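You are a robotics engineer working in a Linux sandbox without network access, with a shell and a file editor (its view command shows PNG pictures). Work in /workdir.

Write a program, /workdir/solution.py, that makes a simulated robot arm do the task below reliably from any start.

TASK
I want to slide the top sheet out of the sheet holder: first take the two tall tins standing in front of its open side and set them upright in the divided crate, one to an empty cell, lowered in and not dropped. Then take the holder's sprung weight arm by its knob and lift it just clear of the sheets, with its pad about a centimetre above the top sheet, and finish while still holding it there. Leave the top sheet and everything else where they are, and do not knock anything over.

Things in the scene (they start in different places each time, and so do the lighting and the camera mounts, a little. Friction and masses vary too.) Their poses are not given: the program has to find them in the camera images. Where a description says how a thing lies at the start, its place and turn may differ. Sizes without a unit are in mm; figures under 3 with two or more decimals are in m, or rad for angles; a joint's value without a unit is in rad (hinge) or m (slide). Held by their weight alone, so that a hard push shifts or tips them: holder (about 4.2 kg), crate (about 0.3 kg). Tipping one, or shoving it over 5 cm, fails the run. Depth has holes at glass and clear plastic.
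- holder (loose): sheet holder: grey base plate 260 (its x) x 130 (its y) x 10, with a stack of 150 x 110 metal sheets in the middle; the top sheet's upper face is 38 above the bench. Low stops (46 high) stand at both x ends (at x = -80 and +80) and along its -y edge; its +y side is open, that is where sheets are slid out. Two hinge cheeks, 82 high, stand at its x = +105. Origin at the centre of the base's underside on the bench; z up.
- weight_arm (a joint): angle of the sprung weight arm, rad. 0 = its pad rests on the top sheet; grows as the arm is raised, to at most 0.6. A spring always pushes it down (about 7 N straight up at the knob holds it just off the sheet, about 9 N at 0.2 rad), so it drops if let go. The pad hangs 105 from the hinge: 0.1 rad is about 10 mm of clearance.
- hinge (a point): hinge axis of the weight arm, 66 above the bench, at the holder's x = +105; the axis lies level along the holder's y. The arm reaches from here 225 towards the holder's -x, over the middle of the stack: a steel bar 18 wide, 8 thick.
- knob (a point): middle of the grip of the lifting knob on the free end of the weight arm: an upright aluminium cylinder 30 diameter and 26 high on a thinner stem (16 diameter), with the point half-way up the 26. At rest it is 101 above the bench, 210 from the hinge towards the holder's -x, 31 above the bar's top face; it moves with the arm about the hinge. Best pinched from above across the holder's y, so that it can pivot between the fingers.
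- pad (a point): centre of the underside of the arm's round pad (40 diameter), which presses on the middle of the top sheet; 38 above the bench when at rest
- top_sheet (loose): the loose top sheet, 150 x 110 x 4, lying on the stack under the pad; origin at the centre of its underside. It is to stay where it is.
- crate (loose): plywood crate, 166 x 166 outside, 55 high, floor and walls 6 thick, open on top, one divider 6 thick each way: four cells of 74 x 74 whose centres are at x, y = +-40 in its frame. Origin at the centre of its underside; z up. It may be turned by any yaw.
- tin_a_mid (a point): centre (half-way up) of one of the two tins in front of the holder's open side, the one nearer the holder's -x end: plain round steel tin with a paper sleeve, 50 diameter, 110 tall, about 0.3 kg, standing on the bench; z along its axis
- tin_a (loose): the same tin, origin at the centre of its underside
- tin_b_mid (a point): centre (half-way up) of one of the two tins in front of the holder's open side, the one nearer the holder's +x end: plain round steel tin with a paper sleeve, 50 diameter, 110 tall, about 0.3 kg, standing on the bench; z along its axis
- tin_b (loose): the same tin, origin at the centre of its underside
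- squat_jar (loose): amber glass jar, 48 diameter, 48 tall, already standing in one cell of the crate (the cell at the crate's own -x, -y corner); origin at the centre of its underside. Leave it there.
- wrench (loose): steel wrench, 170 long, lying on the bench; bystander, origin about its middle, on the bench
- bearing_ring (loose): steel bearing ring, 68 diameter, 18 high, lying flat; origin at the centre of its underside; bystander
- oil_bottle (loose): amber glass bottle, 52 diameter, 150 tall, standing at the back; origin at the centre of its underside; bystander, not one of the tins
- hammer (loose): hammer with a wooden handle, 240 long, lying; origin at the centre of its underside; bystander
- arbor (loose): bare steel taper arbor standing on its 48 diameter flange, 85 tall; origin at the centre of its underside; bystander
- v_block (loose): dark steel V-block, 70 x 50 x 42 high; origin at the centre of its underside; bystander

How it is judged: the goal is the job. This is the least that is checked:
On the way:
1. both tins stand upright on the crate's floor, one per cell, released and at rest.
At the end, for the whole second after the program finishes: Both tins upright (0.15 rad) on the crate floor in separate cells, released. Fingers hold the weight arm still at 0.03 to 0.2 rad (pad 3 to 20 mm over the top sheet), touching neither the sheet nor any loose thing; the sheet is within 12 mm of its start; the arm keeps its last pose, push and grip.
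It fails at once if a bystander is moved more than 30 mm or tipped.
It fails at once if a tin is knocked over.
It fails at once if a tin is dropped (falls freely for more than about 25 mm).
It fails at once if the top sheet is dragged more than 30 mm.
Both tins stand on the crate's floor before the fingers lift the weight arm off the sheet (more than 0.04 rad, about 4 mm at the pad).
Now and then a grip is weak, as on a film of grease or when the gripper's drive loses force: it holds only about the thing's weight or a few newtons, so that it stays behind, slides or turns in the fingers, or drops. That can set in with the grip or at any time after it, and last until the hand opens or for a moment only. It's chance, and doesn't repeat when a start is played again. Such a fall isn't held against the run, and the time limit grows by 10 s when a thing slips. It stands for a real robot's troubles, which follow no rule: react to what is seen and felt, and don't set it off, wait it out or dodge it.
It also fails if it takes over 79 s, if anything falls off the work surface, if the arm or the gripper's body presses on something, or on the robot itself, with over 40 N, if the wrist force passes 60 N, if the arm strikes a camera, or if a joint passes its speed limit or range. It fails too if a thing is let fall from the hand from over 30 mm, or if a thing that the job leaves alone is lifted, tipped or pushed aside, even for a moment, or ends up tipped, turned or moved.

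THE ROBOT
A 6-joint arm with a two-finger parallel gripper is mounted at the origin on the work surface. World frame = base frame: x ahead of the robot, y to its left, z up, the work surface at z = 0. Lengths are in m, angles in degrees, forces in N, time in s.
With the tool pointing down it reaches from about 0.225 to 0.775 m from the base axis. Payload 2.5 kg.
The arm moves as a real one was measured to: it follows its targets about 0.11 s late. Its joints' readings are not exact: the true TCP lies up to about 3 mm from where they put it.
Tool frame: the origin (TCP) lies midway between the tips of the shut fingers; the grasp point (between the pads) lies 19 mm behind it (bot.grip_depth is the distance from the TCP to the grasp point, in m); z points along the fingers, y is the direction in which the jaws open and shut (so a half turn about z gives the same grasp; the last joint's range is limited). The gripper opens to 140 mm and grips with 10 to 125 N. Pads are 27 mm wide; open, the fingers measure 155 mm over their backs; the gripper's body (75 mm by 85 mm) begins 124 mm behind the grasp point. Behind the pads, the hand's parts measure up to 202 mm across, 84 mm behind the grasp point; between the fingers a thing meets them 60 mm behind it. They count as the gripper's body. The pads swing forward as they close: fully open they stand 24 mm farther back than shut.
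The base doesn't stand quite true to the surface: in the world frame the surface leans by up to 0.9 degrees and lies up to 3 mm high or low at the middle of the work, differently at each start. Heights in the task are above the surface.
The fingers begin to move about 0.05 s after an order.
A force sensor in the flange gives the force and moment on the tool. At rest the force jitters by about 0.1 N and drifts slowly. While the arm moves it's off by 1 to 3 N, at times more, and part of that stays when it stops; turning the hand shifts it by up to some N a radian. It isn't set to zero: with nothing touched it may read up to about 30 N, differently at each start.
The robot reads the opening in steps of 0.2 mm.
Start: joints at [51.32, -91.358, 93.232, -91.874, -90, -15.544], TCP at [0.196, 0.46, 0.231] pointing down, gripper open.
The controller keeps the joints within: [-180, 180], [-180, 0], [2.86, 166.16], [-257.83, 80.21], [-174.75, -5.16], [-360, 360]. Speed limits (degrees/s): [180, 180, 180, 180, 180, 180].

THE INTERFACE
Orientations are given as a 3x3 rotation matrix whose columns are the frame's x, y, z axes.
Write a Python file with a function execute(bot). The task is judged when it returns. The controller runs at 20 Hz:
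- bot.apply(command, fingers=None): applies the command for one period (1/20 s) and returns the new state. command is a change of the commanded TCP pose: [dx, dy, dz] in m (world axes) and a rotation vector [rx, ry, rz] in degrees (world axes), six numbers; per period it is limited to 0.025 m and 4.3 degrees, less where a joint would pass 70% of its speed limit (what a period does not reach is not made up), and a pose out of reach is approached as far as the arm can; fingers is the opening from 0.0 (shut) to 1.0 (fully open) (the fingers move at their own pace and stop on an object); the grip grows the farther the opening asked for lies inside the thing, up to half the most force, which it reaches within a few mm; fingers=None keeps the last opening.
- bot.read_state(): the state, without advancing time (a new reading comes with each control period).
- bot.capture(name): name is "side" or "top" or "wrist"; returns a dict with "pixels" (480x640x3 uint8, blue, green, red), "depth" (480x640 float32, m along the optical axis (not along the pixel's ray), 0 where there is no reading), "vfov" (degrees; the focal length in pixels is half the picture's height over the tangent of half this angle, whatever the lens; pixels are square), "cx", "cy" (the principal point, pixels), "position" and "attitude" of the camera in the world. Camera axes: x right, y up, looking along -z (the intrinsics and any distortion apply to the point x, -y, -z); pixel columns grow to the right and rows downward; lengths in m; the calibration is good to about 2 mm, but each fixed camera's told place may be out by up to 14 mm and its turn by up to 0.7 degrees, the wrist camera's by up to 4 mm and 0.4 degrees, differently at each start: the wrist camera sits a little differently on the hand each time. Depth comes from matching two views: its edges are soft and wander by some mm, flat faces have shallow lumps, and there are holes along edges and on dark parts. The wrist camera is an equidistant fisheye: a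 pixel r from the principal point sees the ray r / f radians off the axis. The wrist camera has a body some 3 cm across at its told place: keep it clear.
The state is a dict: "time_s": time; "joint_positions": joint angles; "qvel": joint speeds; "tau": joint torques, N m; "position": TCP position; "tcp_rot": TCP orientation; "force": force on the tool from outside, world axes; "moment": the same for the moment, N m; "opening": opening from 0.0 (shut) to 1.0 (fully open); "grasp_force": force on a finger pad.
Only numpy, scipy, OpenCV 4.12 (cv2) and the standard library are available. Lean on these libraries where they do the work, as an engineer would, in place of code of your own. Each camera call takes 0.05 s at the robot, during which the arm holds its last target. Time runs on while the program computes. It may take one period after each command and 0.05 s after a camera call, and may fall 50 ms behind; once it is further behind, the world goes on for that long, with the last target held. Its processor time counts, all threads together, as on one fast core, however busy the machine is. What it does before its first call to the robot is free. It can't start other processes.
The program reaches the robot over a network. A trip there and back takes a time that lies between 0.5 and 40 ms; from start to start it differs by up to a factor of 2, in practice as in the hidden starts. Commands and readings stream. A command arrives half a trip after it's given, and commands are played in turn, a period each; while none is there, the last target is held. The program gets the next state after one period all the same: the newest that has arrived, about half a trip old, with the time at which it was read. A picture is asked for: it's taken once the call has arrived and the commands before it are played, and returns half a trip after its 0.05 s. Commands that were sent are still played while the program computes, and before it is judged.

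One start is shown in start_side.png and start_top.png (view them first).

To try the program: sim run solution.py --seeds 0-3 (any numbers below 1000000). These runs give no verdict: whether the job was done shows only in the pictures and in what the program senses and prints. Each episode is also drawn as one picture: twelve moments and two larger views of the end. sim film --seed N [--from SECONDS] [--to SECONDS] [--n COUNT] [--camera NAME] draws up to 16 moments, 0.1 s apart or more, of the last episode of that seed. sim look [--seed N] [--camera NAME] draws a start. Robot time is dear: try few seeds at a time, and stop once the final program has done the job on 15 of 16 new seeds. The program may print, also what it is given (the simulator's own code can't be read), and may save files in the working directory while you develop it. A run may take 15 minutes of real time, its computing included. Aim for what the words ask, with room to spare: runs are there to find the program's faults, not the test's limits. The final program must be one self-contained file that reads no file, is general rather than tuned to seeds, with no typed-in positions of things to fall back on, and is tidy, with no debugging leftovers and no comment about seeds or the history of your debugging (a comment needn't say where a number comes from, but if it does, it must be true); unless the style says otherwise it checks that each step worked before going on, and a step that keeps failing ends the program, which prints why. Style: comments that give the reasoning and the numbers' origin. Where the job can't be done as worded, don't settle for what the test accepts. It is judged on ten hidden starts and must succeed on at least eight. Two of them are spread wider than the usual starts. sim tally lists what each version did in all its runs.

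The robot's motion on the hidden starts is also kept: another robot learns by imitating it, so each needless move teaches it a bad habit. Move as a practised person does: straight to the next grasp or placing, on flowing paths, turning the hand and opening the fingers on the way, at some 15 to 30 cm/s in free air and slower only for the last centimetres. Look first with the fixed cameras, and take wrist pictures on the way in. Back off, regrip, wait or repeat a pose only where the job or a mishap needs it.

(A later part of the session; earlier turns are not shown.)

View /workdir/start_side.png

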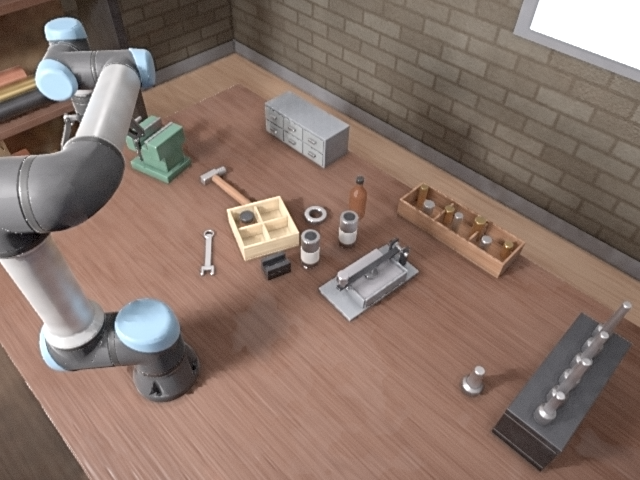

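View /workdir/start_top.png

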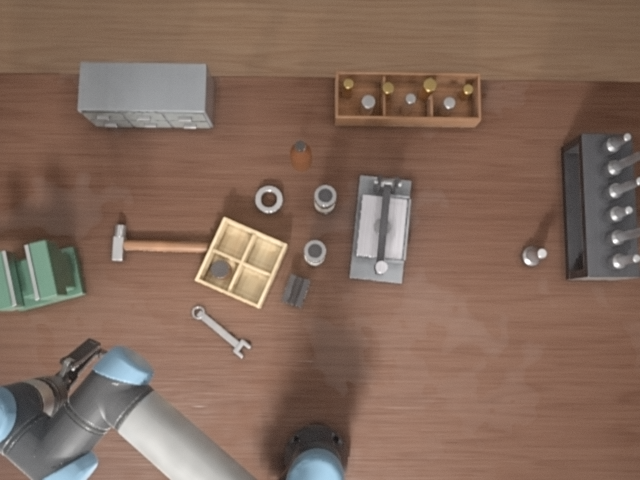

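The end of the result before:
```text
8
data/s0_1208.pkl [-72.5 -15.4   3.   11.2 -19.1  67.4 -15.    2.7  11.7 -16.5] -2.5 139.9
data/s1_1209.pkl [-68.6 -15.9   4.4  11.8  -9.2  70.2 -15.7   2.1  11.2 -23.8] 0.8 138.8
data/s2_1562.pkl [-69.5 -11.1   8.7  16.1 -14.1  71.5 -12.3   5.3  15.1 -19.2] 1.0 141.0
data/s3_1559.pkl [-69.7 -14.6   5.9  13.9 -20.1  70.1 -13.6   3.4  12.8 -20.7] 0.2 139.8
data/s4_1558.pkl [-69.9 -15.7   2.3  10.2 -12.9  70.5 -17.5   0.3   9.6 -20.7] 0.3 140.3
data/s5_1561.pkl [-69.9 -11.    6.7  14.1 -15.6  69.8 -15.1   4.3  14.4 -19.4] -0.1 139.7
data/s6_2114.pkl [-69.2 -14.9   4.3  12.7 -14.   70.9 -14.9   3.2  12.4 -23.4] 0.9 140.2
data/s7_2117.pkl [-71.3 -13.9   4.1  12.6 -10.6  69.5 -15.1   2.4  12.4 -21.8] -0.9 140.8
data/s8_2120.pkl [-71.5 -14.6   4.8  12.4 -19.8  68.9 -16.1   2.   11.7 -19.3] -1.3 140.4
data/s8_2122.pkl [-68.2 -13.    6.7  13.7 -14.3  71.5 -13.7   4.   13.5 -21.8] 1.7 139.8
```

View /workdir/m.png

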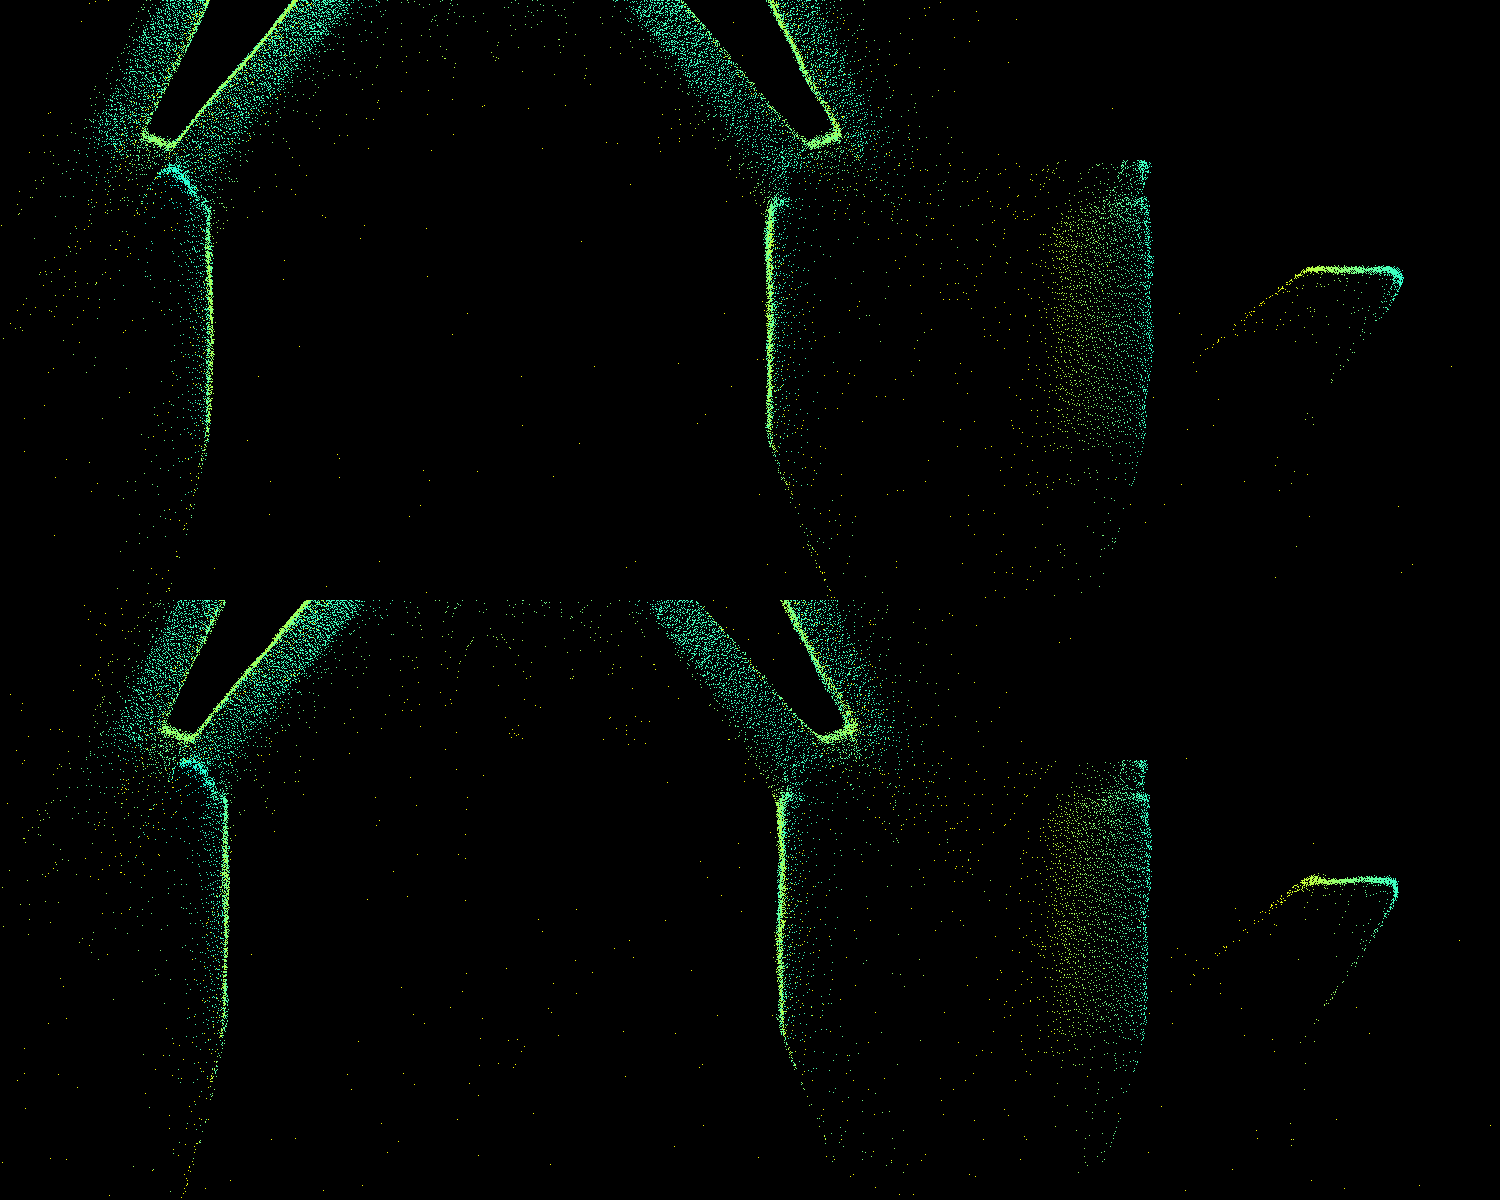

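```bash
cd /workdir; cat > part1.py <<'E'
"""Set the two tins in the crate, then lift the holder's weight arm by its knob and hold it.

The top camera gives the layout, but only to some 3 cm. Wrist pictures taken on the way in
correct each target while the arm moves. Lengths are in m, angles in rad, forces in N.
"""
import cv2
import numpy as np
from scipy import ndimage, optimize
from scipy.spatial.transform import Rotation

cv2.setNumThreads(1)  # all threads' processor time counts, so more of them gain nothing

# Sizes from the task description.
TIN_R, TIN_H = 0.025, 0.110
CRATE_HALF, CRATE_H, CRATE_FLOOR, WALL = 0.083, 0.055, 0.006, 0.006
CELLS = 0.040 * np.array([[1, -1], [-1, 1], [1, 1], [-1, -1]])  # the last one holds the jar
KNOB_R, KNOB_HALF, KNOB_TOP = 0.015, 0.013, 0.114
KNOB_X, KNOB_TO_HINGE = -0.105, np.array([0.210, 0.0, -0.035])  # in the holder's frame
BOTTLE_H = 0.150
FULL_OPENING, PAD_HALF_WIDTH = 0.140, 0.0135
PERIOD = 0.05
UP = np.array([0.0, 0.0, 1.0])


class Failure(Exception):
    """A step cannot be done; the text says why."""


def turn(yaw):
    """The 2x2 rotation by yaw."""
    return np.array([[np.cos(yaw), -np.sin(yaw)], [np.sin(yaw), np.cos(yaw)]])


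def wrap(angle, period=2 * np.pi):
    return (angle + period / 2) % period - period / 2


def near(points, xy, radius):
    return np.hypot(points[:, 0] - xy[0], points[:, 1] - xy[1]) < radius


# ------------------------------------------------------------------ pictures to points

def pixel_rays(picture, fisheye):
    """Each pixel's ray in the camera's frame, scaled to unit depth."""
    rows, cols = picture["depth"].shape
    focal = rows / 2 / np.tan(np.radians(picture["vfov"]) / 2)
    x, y = np.meshgrid((np.arange(cols) - picture["cx"]) / focal, (np.arange(rows) - picture["cy"]) / focal)
    if fisheye:
        angle = np.hypot(x, y) + 1e-9
        x, y = np.tan(angle) / angle * np.array([x, y])
    return np.stack([x, -y, -np.ones_like(x)], axis=-1).astype(np.float32)


def world_points(picture, rays):
    """The picture's points, without holes and without the smear along depth edges."""
    depth = picture["depth"].astype(np.float32)
    step = cv2.morphologyEx(depth, cv2.MORPH_GRADIENT, np.ones((3, 3), np.uint8))
    good = (depth > 0) & ((step < 0.06 * depth) | (step > 0.9 * depth))  # the latter: next to a hole
    points = rays[good] * depth[good][:, None]
    return points @ picture["attitude"].T.astype(np.float32) + picture["position"].astype(np.float32)


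def fit_bench(points):
    """The bench as z = a x + b y + c, by trimmed least squares."""
    points = points[np.abs(points[:, 2]) < 0.05]
    points = points[::max(1, len(points) // 3000)].astype(float)
    if len(points) < 200:
        raise Failure("the camera does not show the bench")
    design = np.c_[points[:, :2], np.ones(len(points))]
    plane = np.array([0.0, 0.0, np.median(points[:, 2])])
    for band in (0.02, 0.01, 0.005, 0.004):
        inlier = np.abs(points[:, 2] - design @ plane) < band
        plane = np.linalg.lstsq(design[inlier], points[inlier, 2], rcond=None)[0]
    return plane


def levelled(points, bench):
    """The points with z replaced by the height above the bench."""
    points = points.copy()
    points[:, 2] -= points[:, :2] @ bench[:2].astype(np.float32) + np.float32(bench[2])
    return points


# ------------------------------------------------------------------ finding things

def crate_shape(x, y):
    """Height of the crate at x, y of its own frame, with a strip of bench round it; NaN: any."""
    out = np.maximum(np.abs(x), np.abs(y))
    height = np.where(out < CRATE_HALF, CRATE_FLOOR, 0.0)
    divider = np.minimum(np.abs(x), np.abs(y)) < WALL * 0.8  # depth shows thin walls widened
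    height[(out < CRATE_HALF + 0.002) & (divider | (out > CRATE_HALF - WALL - 0.002))] = CRATE_H
    height[out > CRATE_HALF + 0.015] = np.nan
    return height


def holder_shape(x, y):
    """The same for the holder: base, stack, bar, hinge cheeks and knob."""
    x_abs, y_abs = np.abs(x), np.abs(y)
    height = np.where((x_abs < 0.130) & (y_abs < 0.065), 0.010, 0.0)
    height[(x_abs < 0.082) & (y_abs < 0.057)] = 0.038
    height[(x > -0.120) & (x < 0.105) & (y_abs < 0.009)] = 0.070
    height[(np.abs(x - 0.105) < 0.012) & (y_abs < 0.028)] = 0.075
    height[np.hypot(x - KNOB_X, y) < KNOB_R] = KNOB_TOP
    height[(x_abs > 0.135) | (y_abs > 0.075)] = np.nan
    return height


class HeightMap:
    """Mean height of the points on a square grid; cells without a point have no say."""

    CELL = 0.004

    def __init__(self, points, centre, half):
        self.corner = np.asarray(centre, float) - half
        size = int(2 * half / self.CELL)
        index = np.floor((points[:, :2] - self.corner) / self.CELL).astype(int)
        inside = ((index >= 0) & (index < size)).all(axis=1)
        flat = index[inside, 0] * size + index[inside, 1]
        count = np.bincount(flat, minlength=size * size).reshape(size, size)
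        total = np.bincount(flat, points[inside, 2].clip(0, 0.13), size * size).reshape(size, size)
        self.seen = (count > 0).astype(np.float32)
        self.height = (total / np.maximum(count, 1)).astype(np.float32)

    def match(self, shape, radius, yaws):
        """The pose (x, y, yaw) at which the shape fits best, and the r.m.s. misfit there."""
        steps = int(radius / self.CELL)
        axis = np.arange(-steps, steps + 1) * self.CELL
        grid = np.stack(np.meshgrid(axis, axis, indexing="ij"), axis=-1)
        best = (np.inf, None)
        for yaw in yaws:
            model = shape(*np.moveaxis(grid @ turn(yaw), -1, 0))
            mask, model = np.isfinite(model).astype(np.float32), np.nan_to_num(model).astype(np.float32)
            count, squares, cross, own = (
                cv2.matchTemplate(image, kernel, cv2.TM_CCORR) for image, kernel in
                ((self.seen, mask), (self.height ** 2, mask), (self.height, model), (self.seen, model ** 2)))
            misfit = np.where(count > 0.4 * mask.sum(), (squares - 2 * cross + own) / np.maximum(count, 1), np.inf)
            at = np.unravel_index(misfit.argmin(), misfit.shape)
            if misfit[at] < best[0]:
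                best = (misfit[at], np.r_[self.corner + (np.array(at) + steps + 0.5) * self.CELL, yaw])
        return best[1], np.sqrt(best[0])


def fit_crate(points, pose):
    """Refine the crate's pose from the tops of its walls; None if too little of them shows."""
    rim = points[np.abs(points[:, 2] - CRATE_H + 0.002) < 0.007]
    rim = rim[near(rim, pose, 0.13), :2].astype(float)
    rim = rim[::max(1, len(rim) // 800)]
    pitch = CRATE_HALF - WALL / 2

    def off_walls(pose, rim):
        local = (rim - pose[:2]) @ turn(pose[2])
        return local - pitch * np.round(local / pitch).clip(-1, 1)

    for band in (0.010, 0.006):
        off = np.abs(off_walls(pose, rim))
        # A point counts for the one wall it lies on; corners and crossings are ambiguous.
        on_wall = (off < band) & (off[:, ::-1] > 0.012) & (off[:, ::-1] < pitch / 2)
        if on_wall.sum(axis=0).min() < 30:
            return None
        pose = optimize.least_squares(lambda p: off_walls(p, rim)[on_wall], pose, loss="soft_l1",
                                      f_scale=0.003, x_scale=[1, 1, 10], max_nfev=8).x
    return pose


def find_discs(points, centre, half, height, radius, cell, band):
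    """Centres (x, y, height) of the level round faces of the given radius and height."""
    top = points[np.abs(points[:, 2] - height) < band]
    top = top[near(top, centre, half)]
    index = ((top[:, :2] - centre[:2] + half) / cell).astype(int)
    mask = np.zeros((int(2 * half / cell) + 2,) * 2, np.uint8)
    mask[index[:, 0], index[:, 1]] = 1
    mask = cv2.morphologyEx(mask, cv2.MORPH_CLOSE, np.ones((3, 3), np.uint8))
    mask = cv2.morphologyEx(mask, cv2.MORPH_OPEN, np.ones((3, 3), np.uint8))
    discs = []
    for outline in cv2.findContours(mask, cv2.RETR_EXTERNAL, cv2.CHAIN_APPROX_NONE)[0]:
        moments = cv2.moments(cv2.convexHull(outline))
        size = (np.sqrt(moments["m00"] / np.pi) + 0.5) * cell
        if 0.75 * radius < size < 1.3 * radius and cv2.minEnclosingCircle(outline)[1] * cell < 1.4 * size:
            xy = (np.array([moments["m01"], moments["m10"]]) / moments["m00"] + 0.5) * cell + centre[:2] - half
            face = top[near(top, xy, 0.8 * radius), 2]
            if len(face) > 10:
                discs.append(np.r_[xy, np.median(face)])
    return discs


def cell_centre(crate, cell):
    return crate[:2] + turn(crate[2]) @ CELLS[cell]


def glass_points(picture, rays, bench):
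    """Glass leaves a wide hole in the depth. The only wide one is the bottle's: take each of its
    pixels as a point as tall as the bottle, standing where the ray passes half that height."""
    hole = cv2.morphologyEx((picture["depth"] <= 0).astype(np.uint8), cv2.MORPH_OPEN, np.ones((9, 9), np.uint8))
    ray = rays[hole > 0] @ picture["attitude"].T
    origin = levelled(picture["position"][None], bench)[0]
    points = origin + ray * ((BOTTLE_H / 2 - origin[2]) / ray[:, 2:])
    points[:, 2] = BOTTLE_H
    return points


class Scene:
    """Where things are: crate and holder as (x, y, yaw), tins as (x, y), the rest as tall points."""

    def __init__(self, picture):
        rays = pixel_rays(picture, fisheye=False)
        points = world_points(picture, rays)
        centre, half = np.array([0.4, 0.0]), 0.6  # covers what the arm reaches ahead of it
        points = points[near(points, (0, 0), 0.95)]
        bench = fit_bench(points)
        points = levelled(points, bench)
        points = points[(points[:, 2] > -0.02) & (points[:, 2] < 0.2)]  # higher up is the robot
        self.tins = []
        self._find_holder_and_tins(points, centre, half)
        self._find_crate(points, centre, half)

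        tall = np.r_[points[points[:, 2] > 0.03], glass_points(picture, rays, bench)]
        for tin in self.tins:
            tall = tall[~near(tall, tin, TIN_R + 0.012) | (tall[:, 2] > TIN_H + 0.02)]
        tall = tall[np.argsort(-tall[:, 2])]  # keep the highest point of each 8 mm square
        self.fixed = tall[np.unique(np.round(tall[:, :2] / 0.008), axis=0, return_index=True)[1]].astype(float)

    def _find_holder_and_tins(self, points, centre, half):
        # The knob's top is one of few small patches at its height: try the holder's shape round each.
        top = points[np.abs(points[:, 2] - KNOB_TOP + 0.005) < 0.015]
        patches, count = ndimage.label(HeightMap(top, centre, half).seen, np.ones((3, 3)))
        best = (None, np.inf)
        for label in range(1, count + 1):
            cells = np.argwhere(patches == label)
            if 8 < len(cells) < 100:
                knob = centre - half + (cells.mean(axis=0) + 0.5) * HeightMap.CELL
                around = points[near(points, knob, 0.25)][::3]

                def misfit(yaw):
                    local = (around[:, :2] - knob) @ turn(yaw)
                    error = holder_shape(local[:, 0] + KNOB_X, local[:, 1]) - around[:, 2]
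                    error = error[np.isfinite(error)]
                    return np.sqrt(np.mean(error ** 2)) if len(error) > 500 else np.inf

                yaw = min(np.radians(np.arange(-180, 180, 8)), key=misfit)
                if misfit(yaw) < 0.022:
                    local = HeightMap(points, knob - turn(yaw)[:, 0] * KNOB_X, 0.18)
                    found = local.match(holder_shape, 0.155, yaw + np.radians(np.arange(-6, 7, 1.5)))
                    best = min(best, found, key=lambda pair: pair[1])
        self.holder, self.holder_misfit = best
        if self.holder_misfit > 0.014:
            raise Failure("the holder is not to be seen")
        self.knob = self.holder[:2] + turn(self.holder[2])[:, 0] * KNOB_X

        discs = find_discs(points, self.holder, 0.35, TIN_H - 0.003, TIN_R, 0.003, 0.014)
        front = self.holder[:2] + turn(self.holder[2]) @ [0.0, 0.13]
        discs = [d[:2] for d in discs if np.linalg.norm(d[:2] - self.knob) > 0.04]
        self.tins = sorted(discs, key=lambda d: np.linalg.norm(d - front))[:2]
        if len(self.tins) < 2:
            raise Failure("two tins are not to be seen in front of the holder")

    def _find_crate(self, points, centre, half):
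        pose, self.crate_misfit = HeightMap(points, centre, half).match(crate_shape, 0.135, np.radians(np.arange(0, 90, 6)))
        pose = fit_crate(points, pose) if self.crate_misfit < 0.025 else None
        if pose is None:
            raise Failure("the crate is not to be seen")
        # The walls look alike every quarter turn; the jar's lid tells which corner is -x, -y.
        quarters = [pose + [0, 0, k * np.pi / 2] for k in range(4)]
        self.fill = [points[near(points, cell_centre(q, 3), 0.018), 2] for q in quarters]
        self.fill = [np.median(f) if len(f) > 30 else CRATE_H for f in self.fill]  # a hole means glass
        self.crate = quarters[int(np.argmax(self.fill))]

    def shift(self, delta):
        """Move the whole layout, to take out the top camera's error."""
        for thing in (self.crate, self.holder, self.knob, *self.tins):
            thing[:2] += delta
        self.fixed[:, :2] += delta
E
cat > t1.py <<'E'
from part1 import *
import pickle,glob,time
ims=[]
for fn in sorted(glob.glob('data/s*.pkl')):
    d=pickle.load(open(fn,'rb')); t=time.process_time(); c=d['top']
    try: s=Scene(c)
    except Failure as e: print(fn,e); continue
    print(fn,round(time.process_time()-t,2),s.holder.round(3),round(s.holder_misfit,4),s.crate.round(3),round(s.crate_misfit,4),np.round(s.fill,3),np.round([(t-s.holder[:2])@turn(s.holder[2]) for t in s.tins],3).tolist(),len(s.fixed))
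    im=cv2.resize(c['pixels'],None,fx=2,fy=2); f=240/np.tan(np.radians(c['vfov'])/2)
    b=fit_bench(world_points(c,pixel_rays(c,False)))
    def px(xy,h):
        q=(np.r_[xy[:2],h+b@[xy[0],xy[1],1]]-c['position'])@c['attitude']; return (int(2*(c['cx']+f*q[0]/-q[2])+.5),int(2*(c['cy']-f*q[1]/-q[2])+.5))
    for p in s.fixed:
        if p[2]>.075: cv2.circle(im,px(p,p[2]),1,(255,0,255))
    for t in s.tins: cv2.circle(im,px(t,.11),3,(0,0,255),-1)
    cv2.line(im,px(s.knob,.114),px(s.holder[:2]*2-s.knob,.07),(0,255,0))
    for k in range(4): cv2.circle(im,px(cell_centre(s.crate,k),.055),3,(255,0,0) if k<3 else (0,255,255),-1)
    ims.append(im[200:680,330:970])
ims+=[ims[0]*0]*(-len(ims)%3)
cv2.imwrite('m.png',np.vstack([np.hstack(ims[i:i+3]) for i in range(0,len(ims),3)]))
E
OMP_NUM_THREADS=1 python3 t1.py
```

View /workdir/m.png

```text
data/s0_1208.pkl the crate is not to be seen
data/s1_1209.pkl the crate is not to be seen
data/s2_1562.pkl the crate is not to be seen
data/s3_1559.pkl the crate is not to be seen
data/s4_1558.pkl the crate is not to be seen
data/s5_1561.pkl the crate is not to be seen
data/s6_2114.pkl the crate is not to be seen
data/s7_2117.pkl the crate is not to be seen
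data/s8_2120.pkl the crate is not to be seen
data/s8_2122.pkl the crate is not to be seen
Traceback (most recent call last):
  File "/workdir/t1.py", line 19, in <module>
    ims+=[ims[0]*0]*(-len(ims)%3)
          ~~~^^^
IndexError: list index out of range
```

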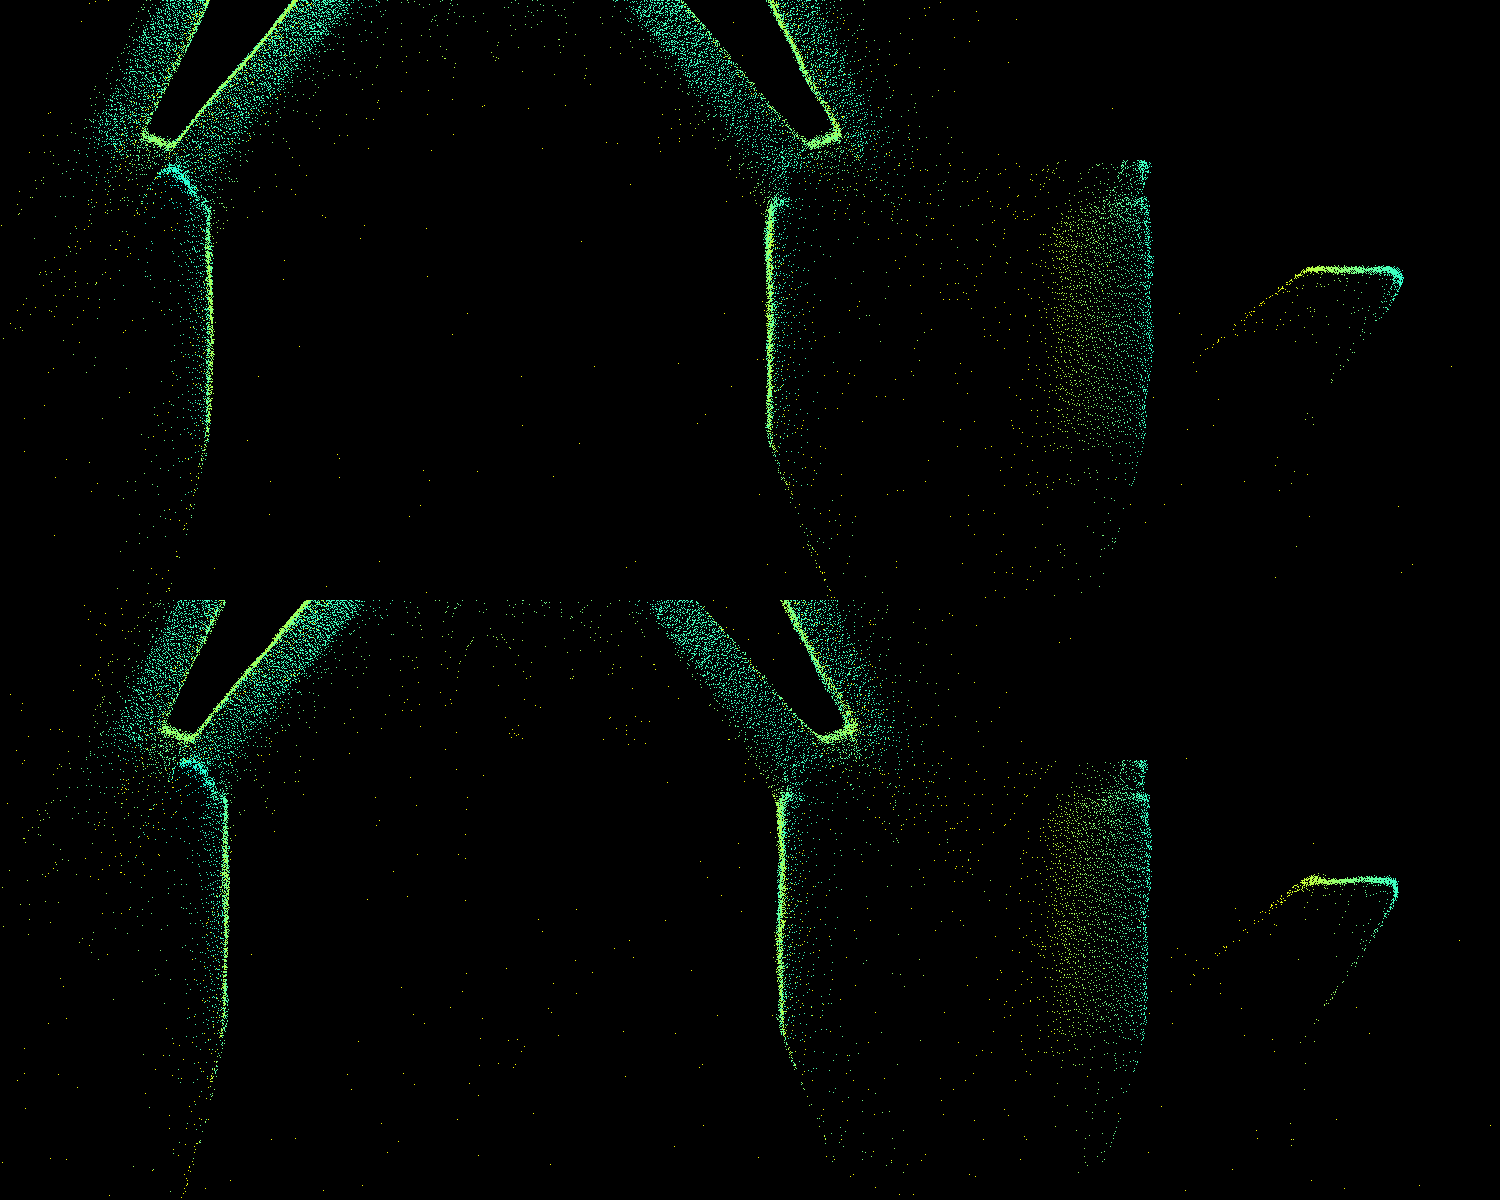

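```bash
cd /workdir; cat > t0.py <<'E'
from part1 import *
import pickle,glob
np.set_printoptions(linewidth=250,threshold=100000)
for fn in sorted(glob.glob('data/s*.pkl'))[:4]:
    c=pickle.load(open(fn,'rb'))['top']; p=world_points(c,pixel_rays(c,False)); p=p[near(p,(0,0),.95)]; p=levelled(p,fit_bench(p)); p=p[(p[:,2]>-.02)&(p[:,2]<.2)]
    pose,m=HeightMap(p,(.4,0),.6).match(crate_shape,.135,np.radians(np.arange(0,90,6))); print(pose,m)
    l=(p[:,:2]-pose[:2])@turn(pose[2]); k=abs(abs(l[:,1])-.04)<.02
    print([int(1000*np.median(p[k&(abs(l[:,0]-x)<.0015),2])) for x in np.arange(-.1,.1,.003)])
E
python3 t0.py
```

```text
[0.518      0.222      1.04719755] 0.019623915
[1, 2, 4, 7, 12, 24, 32, 32, 29, 22, 19, 15, 13, 11, 7, 11, 29, 24, 14, 16, 16, 33, 12, 8, 18, 19, 7, 6, 10, 13, 21, 26, 29, 28, 25, 27, 25, 17, 13, 11, 9, 7, 7, 6, 7, 6, 7, 5, 5, 5, 5, 4, 4, 4, 4, 4, 7, 15, 27, 36, 37, 34, 29, 26, 21, 17, 11]
[0.522      0.206      1.04719755] 0.019048592
[0, 0, 0, 2, 8, 19, 28, 30, 24, 17, 19, 17, 30, 10, 45, 10, 40, 7, 14, 8, 5, 7, 7, 7, 6, 7, 10, 10, 14, 20, 13, 22, 30, 29, 25, 19, 15, 10, 8, 7, 7, 5, 6, 6, 6, 6, 5, 5, 6, 5, 5, 6, 5, 6, 7, 9, 16, 26, 27, 31, 33, 31, 27, 21, 17, 12, 8]
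[0.522      0.166      1.25663706] 0.01916371
[0, 2, 1, 3, 8, 20, 29, 29, 24, 17, 13, 8, 6, 3, 3, 2, 3, 3, 3, 3, 2, 3, 2, 3, 3, 4, 6, 4, 5, 5, 7, 10, 21, 31, 31, 30, 25, 19, 15, 14, 27, 25, 26, 40, 13, 45, 11, 31, 11, 11, 12, 10, 12, 11, 9, 8, 10, 17, 21, 30, 29, 27, 24, 16, 9, 7, 0]
[0.51      0.298     0.9424778] 0.019491877
[0, 0, 5, 6, 13, 17, 28, 30, 24, 21, 15, 9, 9, 8, 15, 37, 31, 10, 48, 9, 7, 10, 7, 7, 6, 7, 11, 6, 10, 17, 25, 32, 35, 34, 30, 24, 20, 17, 14, 11, 10, 8, 7, 7, 6, 5, 6, 5, 4, 3, 3, 3, 2, 3, 4, 5, 9, 17, 28, 36, 36, 33, 27, 24, 19, 13, 9]
```

```bash
cd /workdir; python3 - <<'E'
s=open('part1.py').read()
s=s.replace('''    divider = np.minimum(np.abs(x), np.abs(y)) < WALL * 0.8  # depth shows thin walls widened
    height[(out < CRATE_HALF + 0.002) & (divider | (out > CRATE_HALF - WALL - 0.002))] = CRATE_H
    height[out > CRATE_HALF + 0.015] = np.nan
''','''    # Depth shows a thin wall as a ridge some 30 mm wide at its foot and, from afar, 35 mm high.
    pitch = CRATE_HALF - WALL / 2
    off_wall = np.minimum(*(np.abs(wrap(v, pitch)) for v in (x, y)))
    off_wall = np.where(out > pitch, out - pitch, off_wall)
    height = height + 0.030 * np.exp(-(off_wall / 0.009) ** 2)
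    in_cell = np.hypot(np.abs(x) - pitch / 2, np.abs(y) - pitch / 2) < 0.027  # something may stand there
    height[in_cell | (out > CRATE_HALF + 0.02)] = np.nan
''')
s=s.replace('''        pose = fit_crate(points, pose) if self.crate_misfit < 0.025 else None
        if pose is None:
            raise Failure("the crate is not to be seen")
''','''        pose, self.crate_misfit = HeightMap(points, pose[:2], 0.16).match(crate_shape, 0.14, pose[2] + np.radians(np.arange(-4, 5)))
        if self.crate_misfit > 0.015:
            raise Failure("the crate is not to be seen")
''')
open('part1.py','w').write(s)
E
OMP_NUM_THREADS=1 python3 t1.py; cat > t0.py <<'E'
from part1 import *
import pickle,glob
for fn in sorted(glob.glob('data/s*.pkl')):
    c=pickle.load(open(fn,'rb'))['top']; p=world_points(c,pixel_rays(c,False)); p=p[near(p,(0,0),.95)]; p=levelled(p,fit_bench(p)); p=p[(p[:,2]>-.02)&(p[:,2]<.2)]
    pose,m=HeightMap(p,(.4,0),.6).match(crate_shape,.135,np.radians(np.arange(0,90,6)))
    p=p[~near(p,pose,.12)]
    print(pose,m,HeightMap(p,(.4,0),.6).match(crate_shape,.135,np.radians(np.arange(0,90,6))))
E
python3 t0.py
```

View /workdir/m.png

```text
data/s0_1208.pkl 0.23 [ 0.632 -0.153  0.288] 0.0119 [0.52  0.224 5.777] 0.0085 [0.004 0.005 0.007 0.053] [[0.068, 0.162], [-0.092, 0.163]] 2641
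data/s1_1209.pkl 0.21 [ 0.601 -0.22  -0.41 ] 0.0116 [0.524 0.204 5.812] 0.0078 [0.004 0.006 0.006 0.048] [[0.066, 0.13], [-0.072, 0.166]] 2422
data/s2_1562.pkl 0.22 [ 0.577 -0.259 -0.375] 0.0107 [0.524 0.168 4.363] 0.0074 [0.005 0.008 0.05  0.002] [[0.059, 0.15], [-0.066, 0.147]] 2525
data/s3_1559.pkl 0.22 [ 0.59  -0.144  0.463] 0.0112 [0.508 0.3   5.672] 0.0075 [0.002 0.006 0.006 0.055] [[0.056, 0.128], [-0.071, 0.136]] 2501
data/s4_1558.pkl 0.21 [ 0.602 -0.127  0.096] 0.011 [0.532 0.212 0.035] 0.0082 [0.052 0.004 0.004 0.004] [[0.042, 0.128], [-0.079, 0.137]] 2377
data/s5_1561.pkl 0.21 [ 0.522 -0.31   0.148] 0.0118 [0.512 0.176 2.932] 0.0069 [0.004 0.049 0.002 0.01 ] [[0.06, 0.137], [-0.064, 0.161]] 2486
data/s6_2114.pkl 0.21 [ 0.649 -0.178  0.262] 0.0119 [0.504 0.232 5.864] 0.008 [0.009 0.003 0.002 0.053] [[0.046, 0.167], [-0.066, 0.135]] 2328
data/s7_2117.pkl 0.21 [ 0.561 -0.299  0.288] 0.0129 [0.484 0.156 0.89 ] 0.0076 [0.051 0.006 0.006 0.006] [[0.073, 0.163], [-0.079, 0.159]] 2404
data/s8_2120.pkl 0.2 [ 0.601 -0.12   0.541] 0.0118 [0.484 0.228 0.908] 0.0079 [0.051 0.006 0.005 0.007] [[0.05, 0.133], [-0.083, 0.147]] 2607
data/s8_2122.pkl 0.22 [ 0.579 -0.197  0.183] 0.0117 [0.5   0.228 3.979] 0.0076 [0.004 0.005 0.051 0.006] [[0.053, 0.158], [-0.089, 0.162]] 2274
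[0.518      0.222      1.04719755] 0.008349482 (array([0.59      , 0.222     , 0.41887902]), np.float32(0.015906371))
[0.522      0.206      1.04719755] 0.008650552 (array([0.562     , 0.258     , 1.46607657]), np.float32(0.015516152))
[0.522      0.166      1.25663706] 0.007880396 (array([0.586     , 0.134     , 1.46607657]), np.float32(0.015981305))
[0.51      0.298     0.9424778] 0.0074891844 (array([0.51      , 0.438     , 1.36135682]), np.float32(0.016799757))
[0.53  0.214 0.   ] 0.008603362 (array([0.602     , 0.226     , 1.25663706]), np.float32(0.01595202))
[0.514      0.174      1.36135682] 0.006740102 (array([0.534     , 0.238     , 0.20943951]), np.float32(0.016087504))
[0.502      0.23       1.15191731] 0.007715686 (array([0.53      , 0.29      , 0.10471976]), np.float32(0.01520648))
[0.486      0.154      0.83775804] 0.008271439 (array([0.446     , 0.098     , 0.41887902]), np.float32(0.016042463))
[0.482     0.23      0.9424778] 0.008471403 (array([0.442     , 0.282     , 0.10471976]), np.float32(0.01587683))
[0.498      0.23       0.83775804] 0.0074054115 (array([0.554     , 0.19      , 0.52359878]), np.float32(0.016745739))
```

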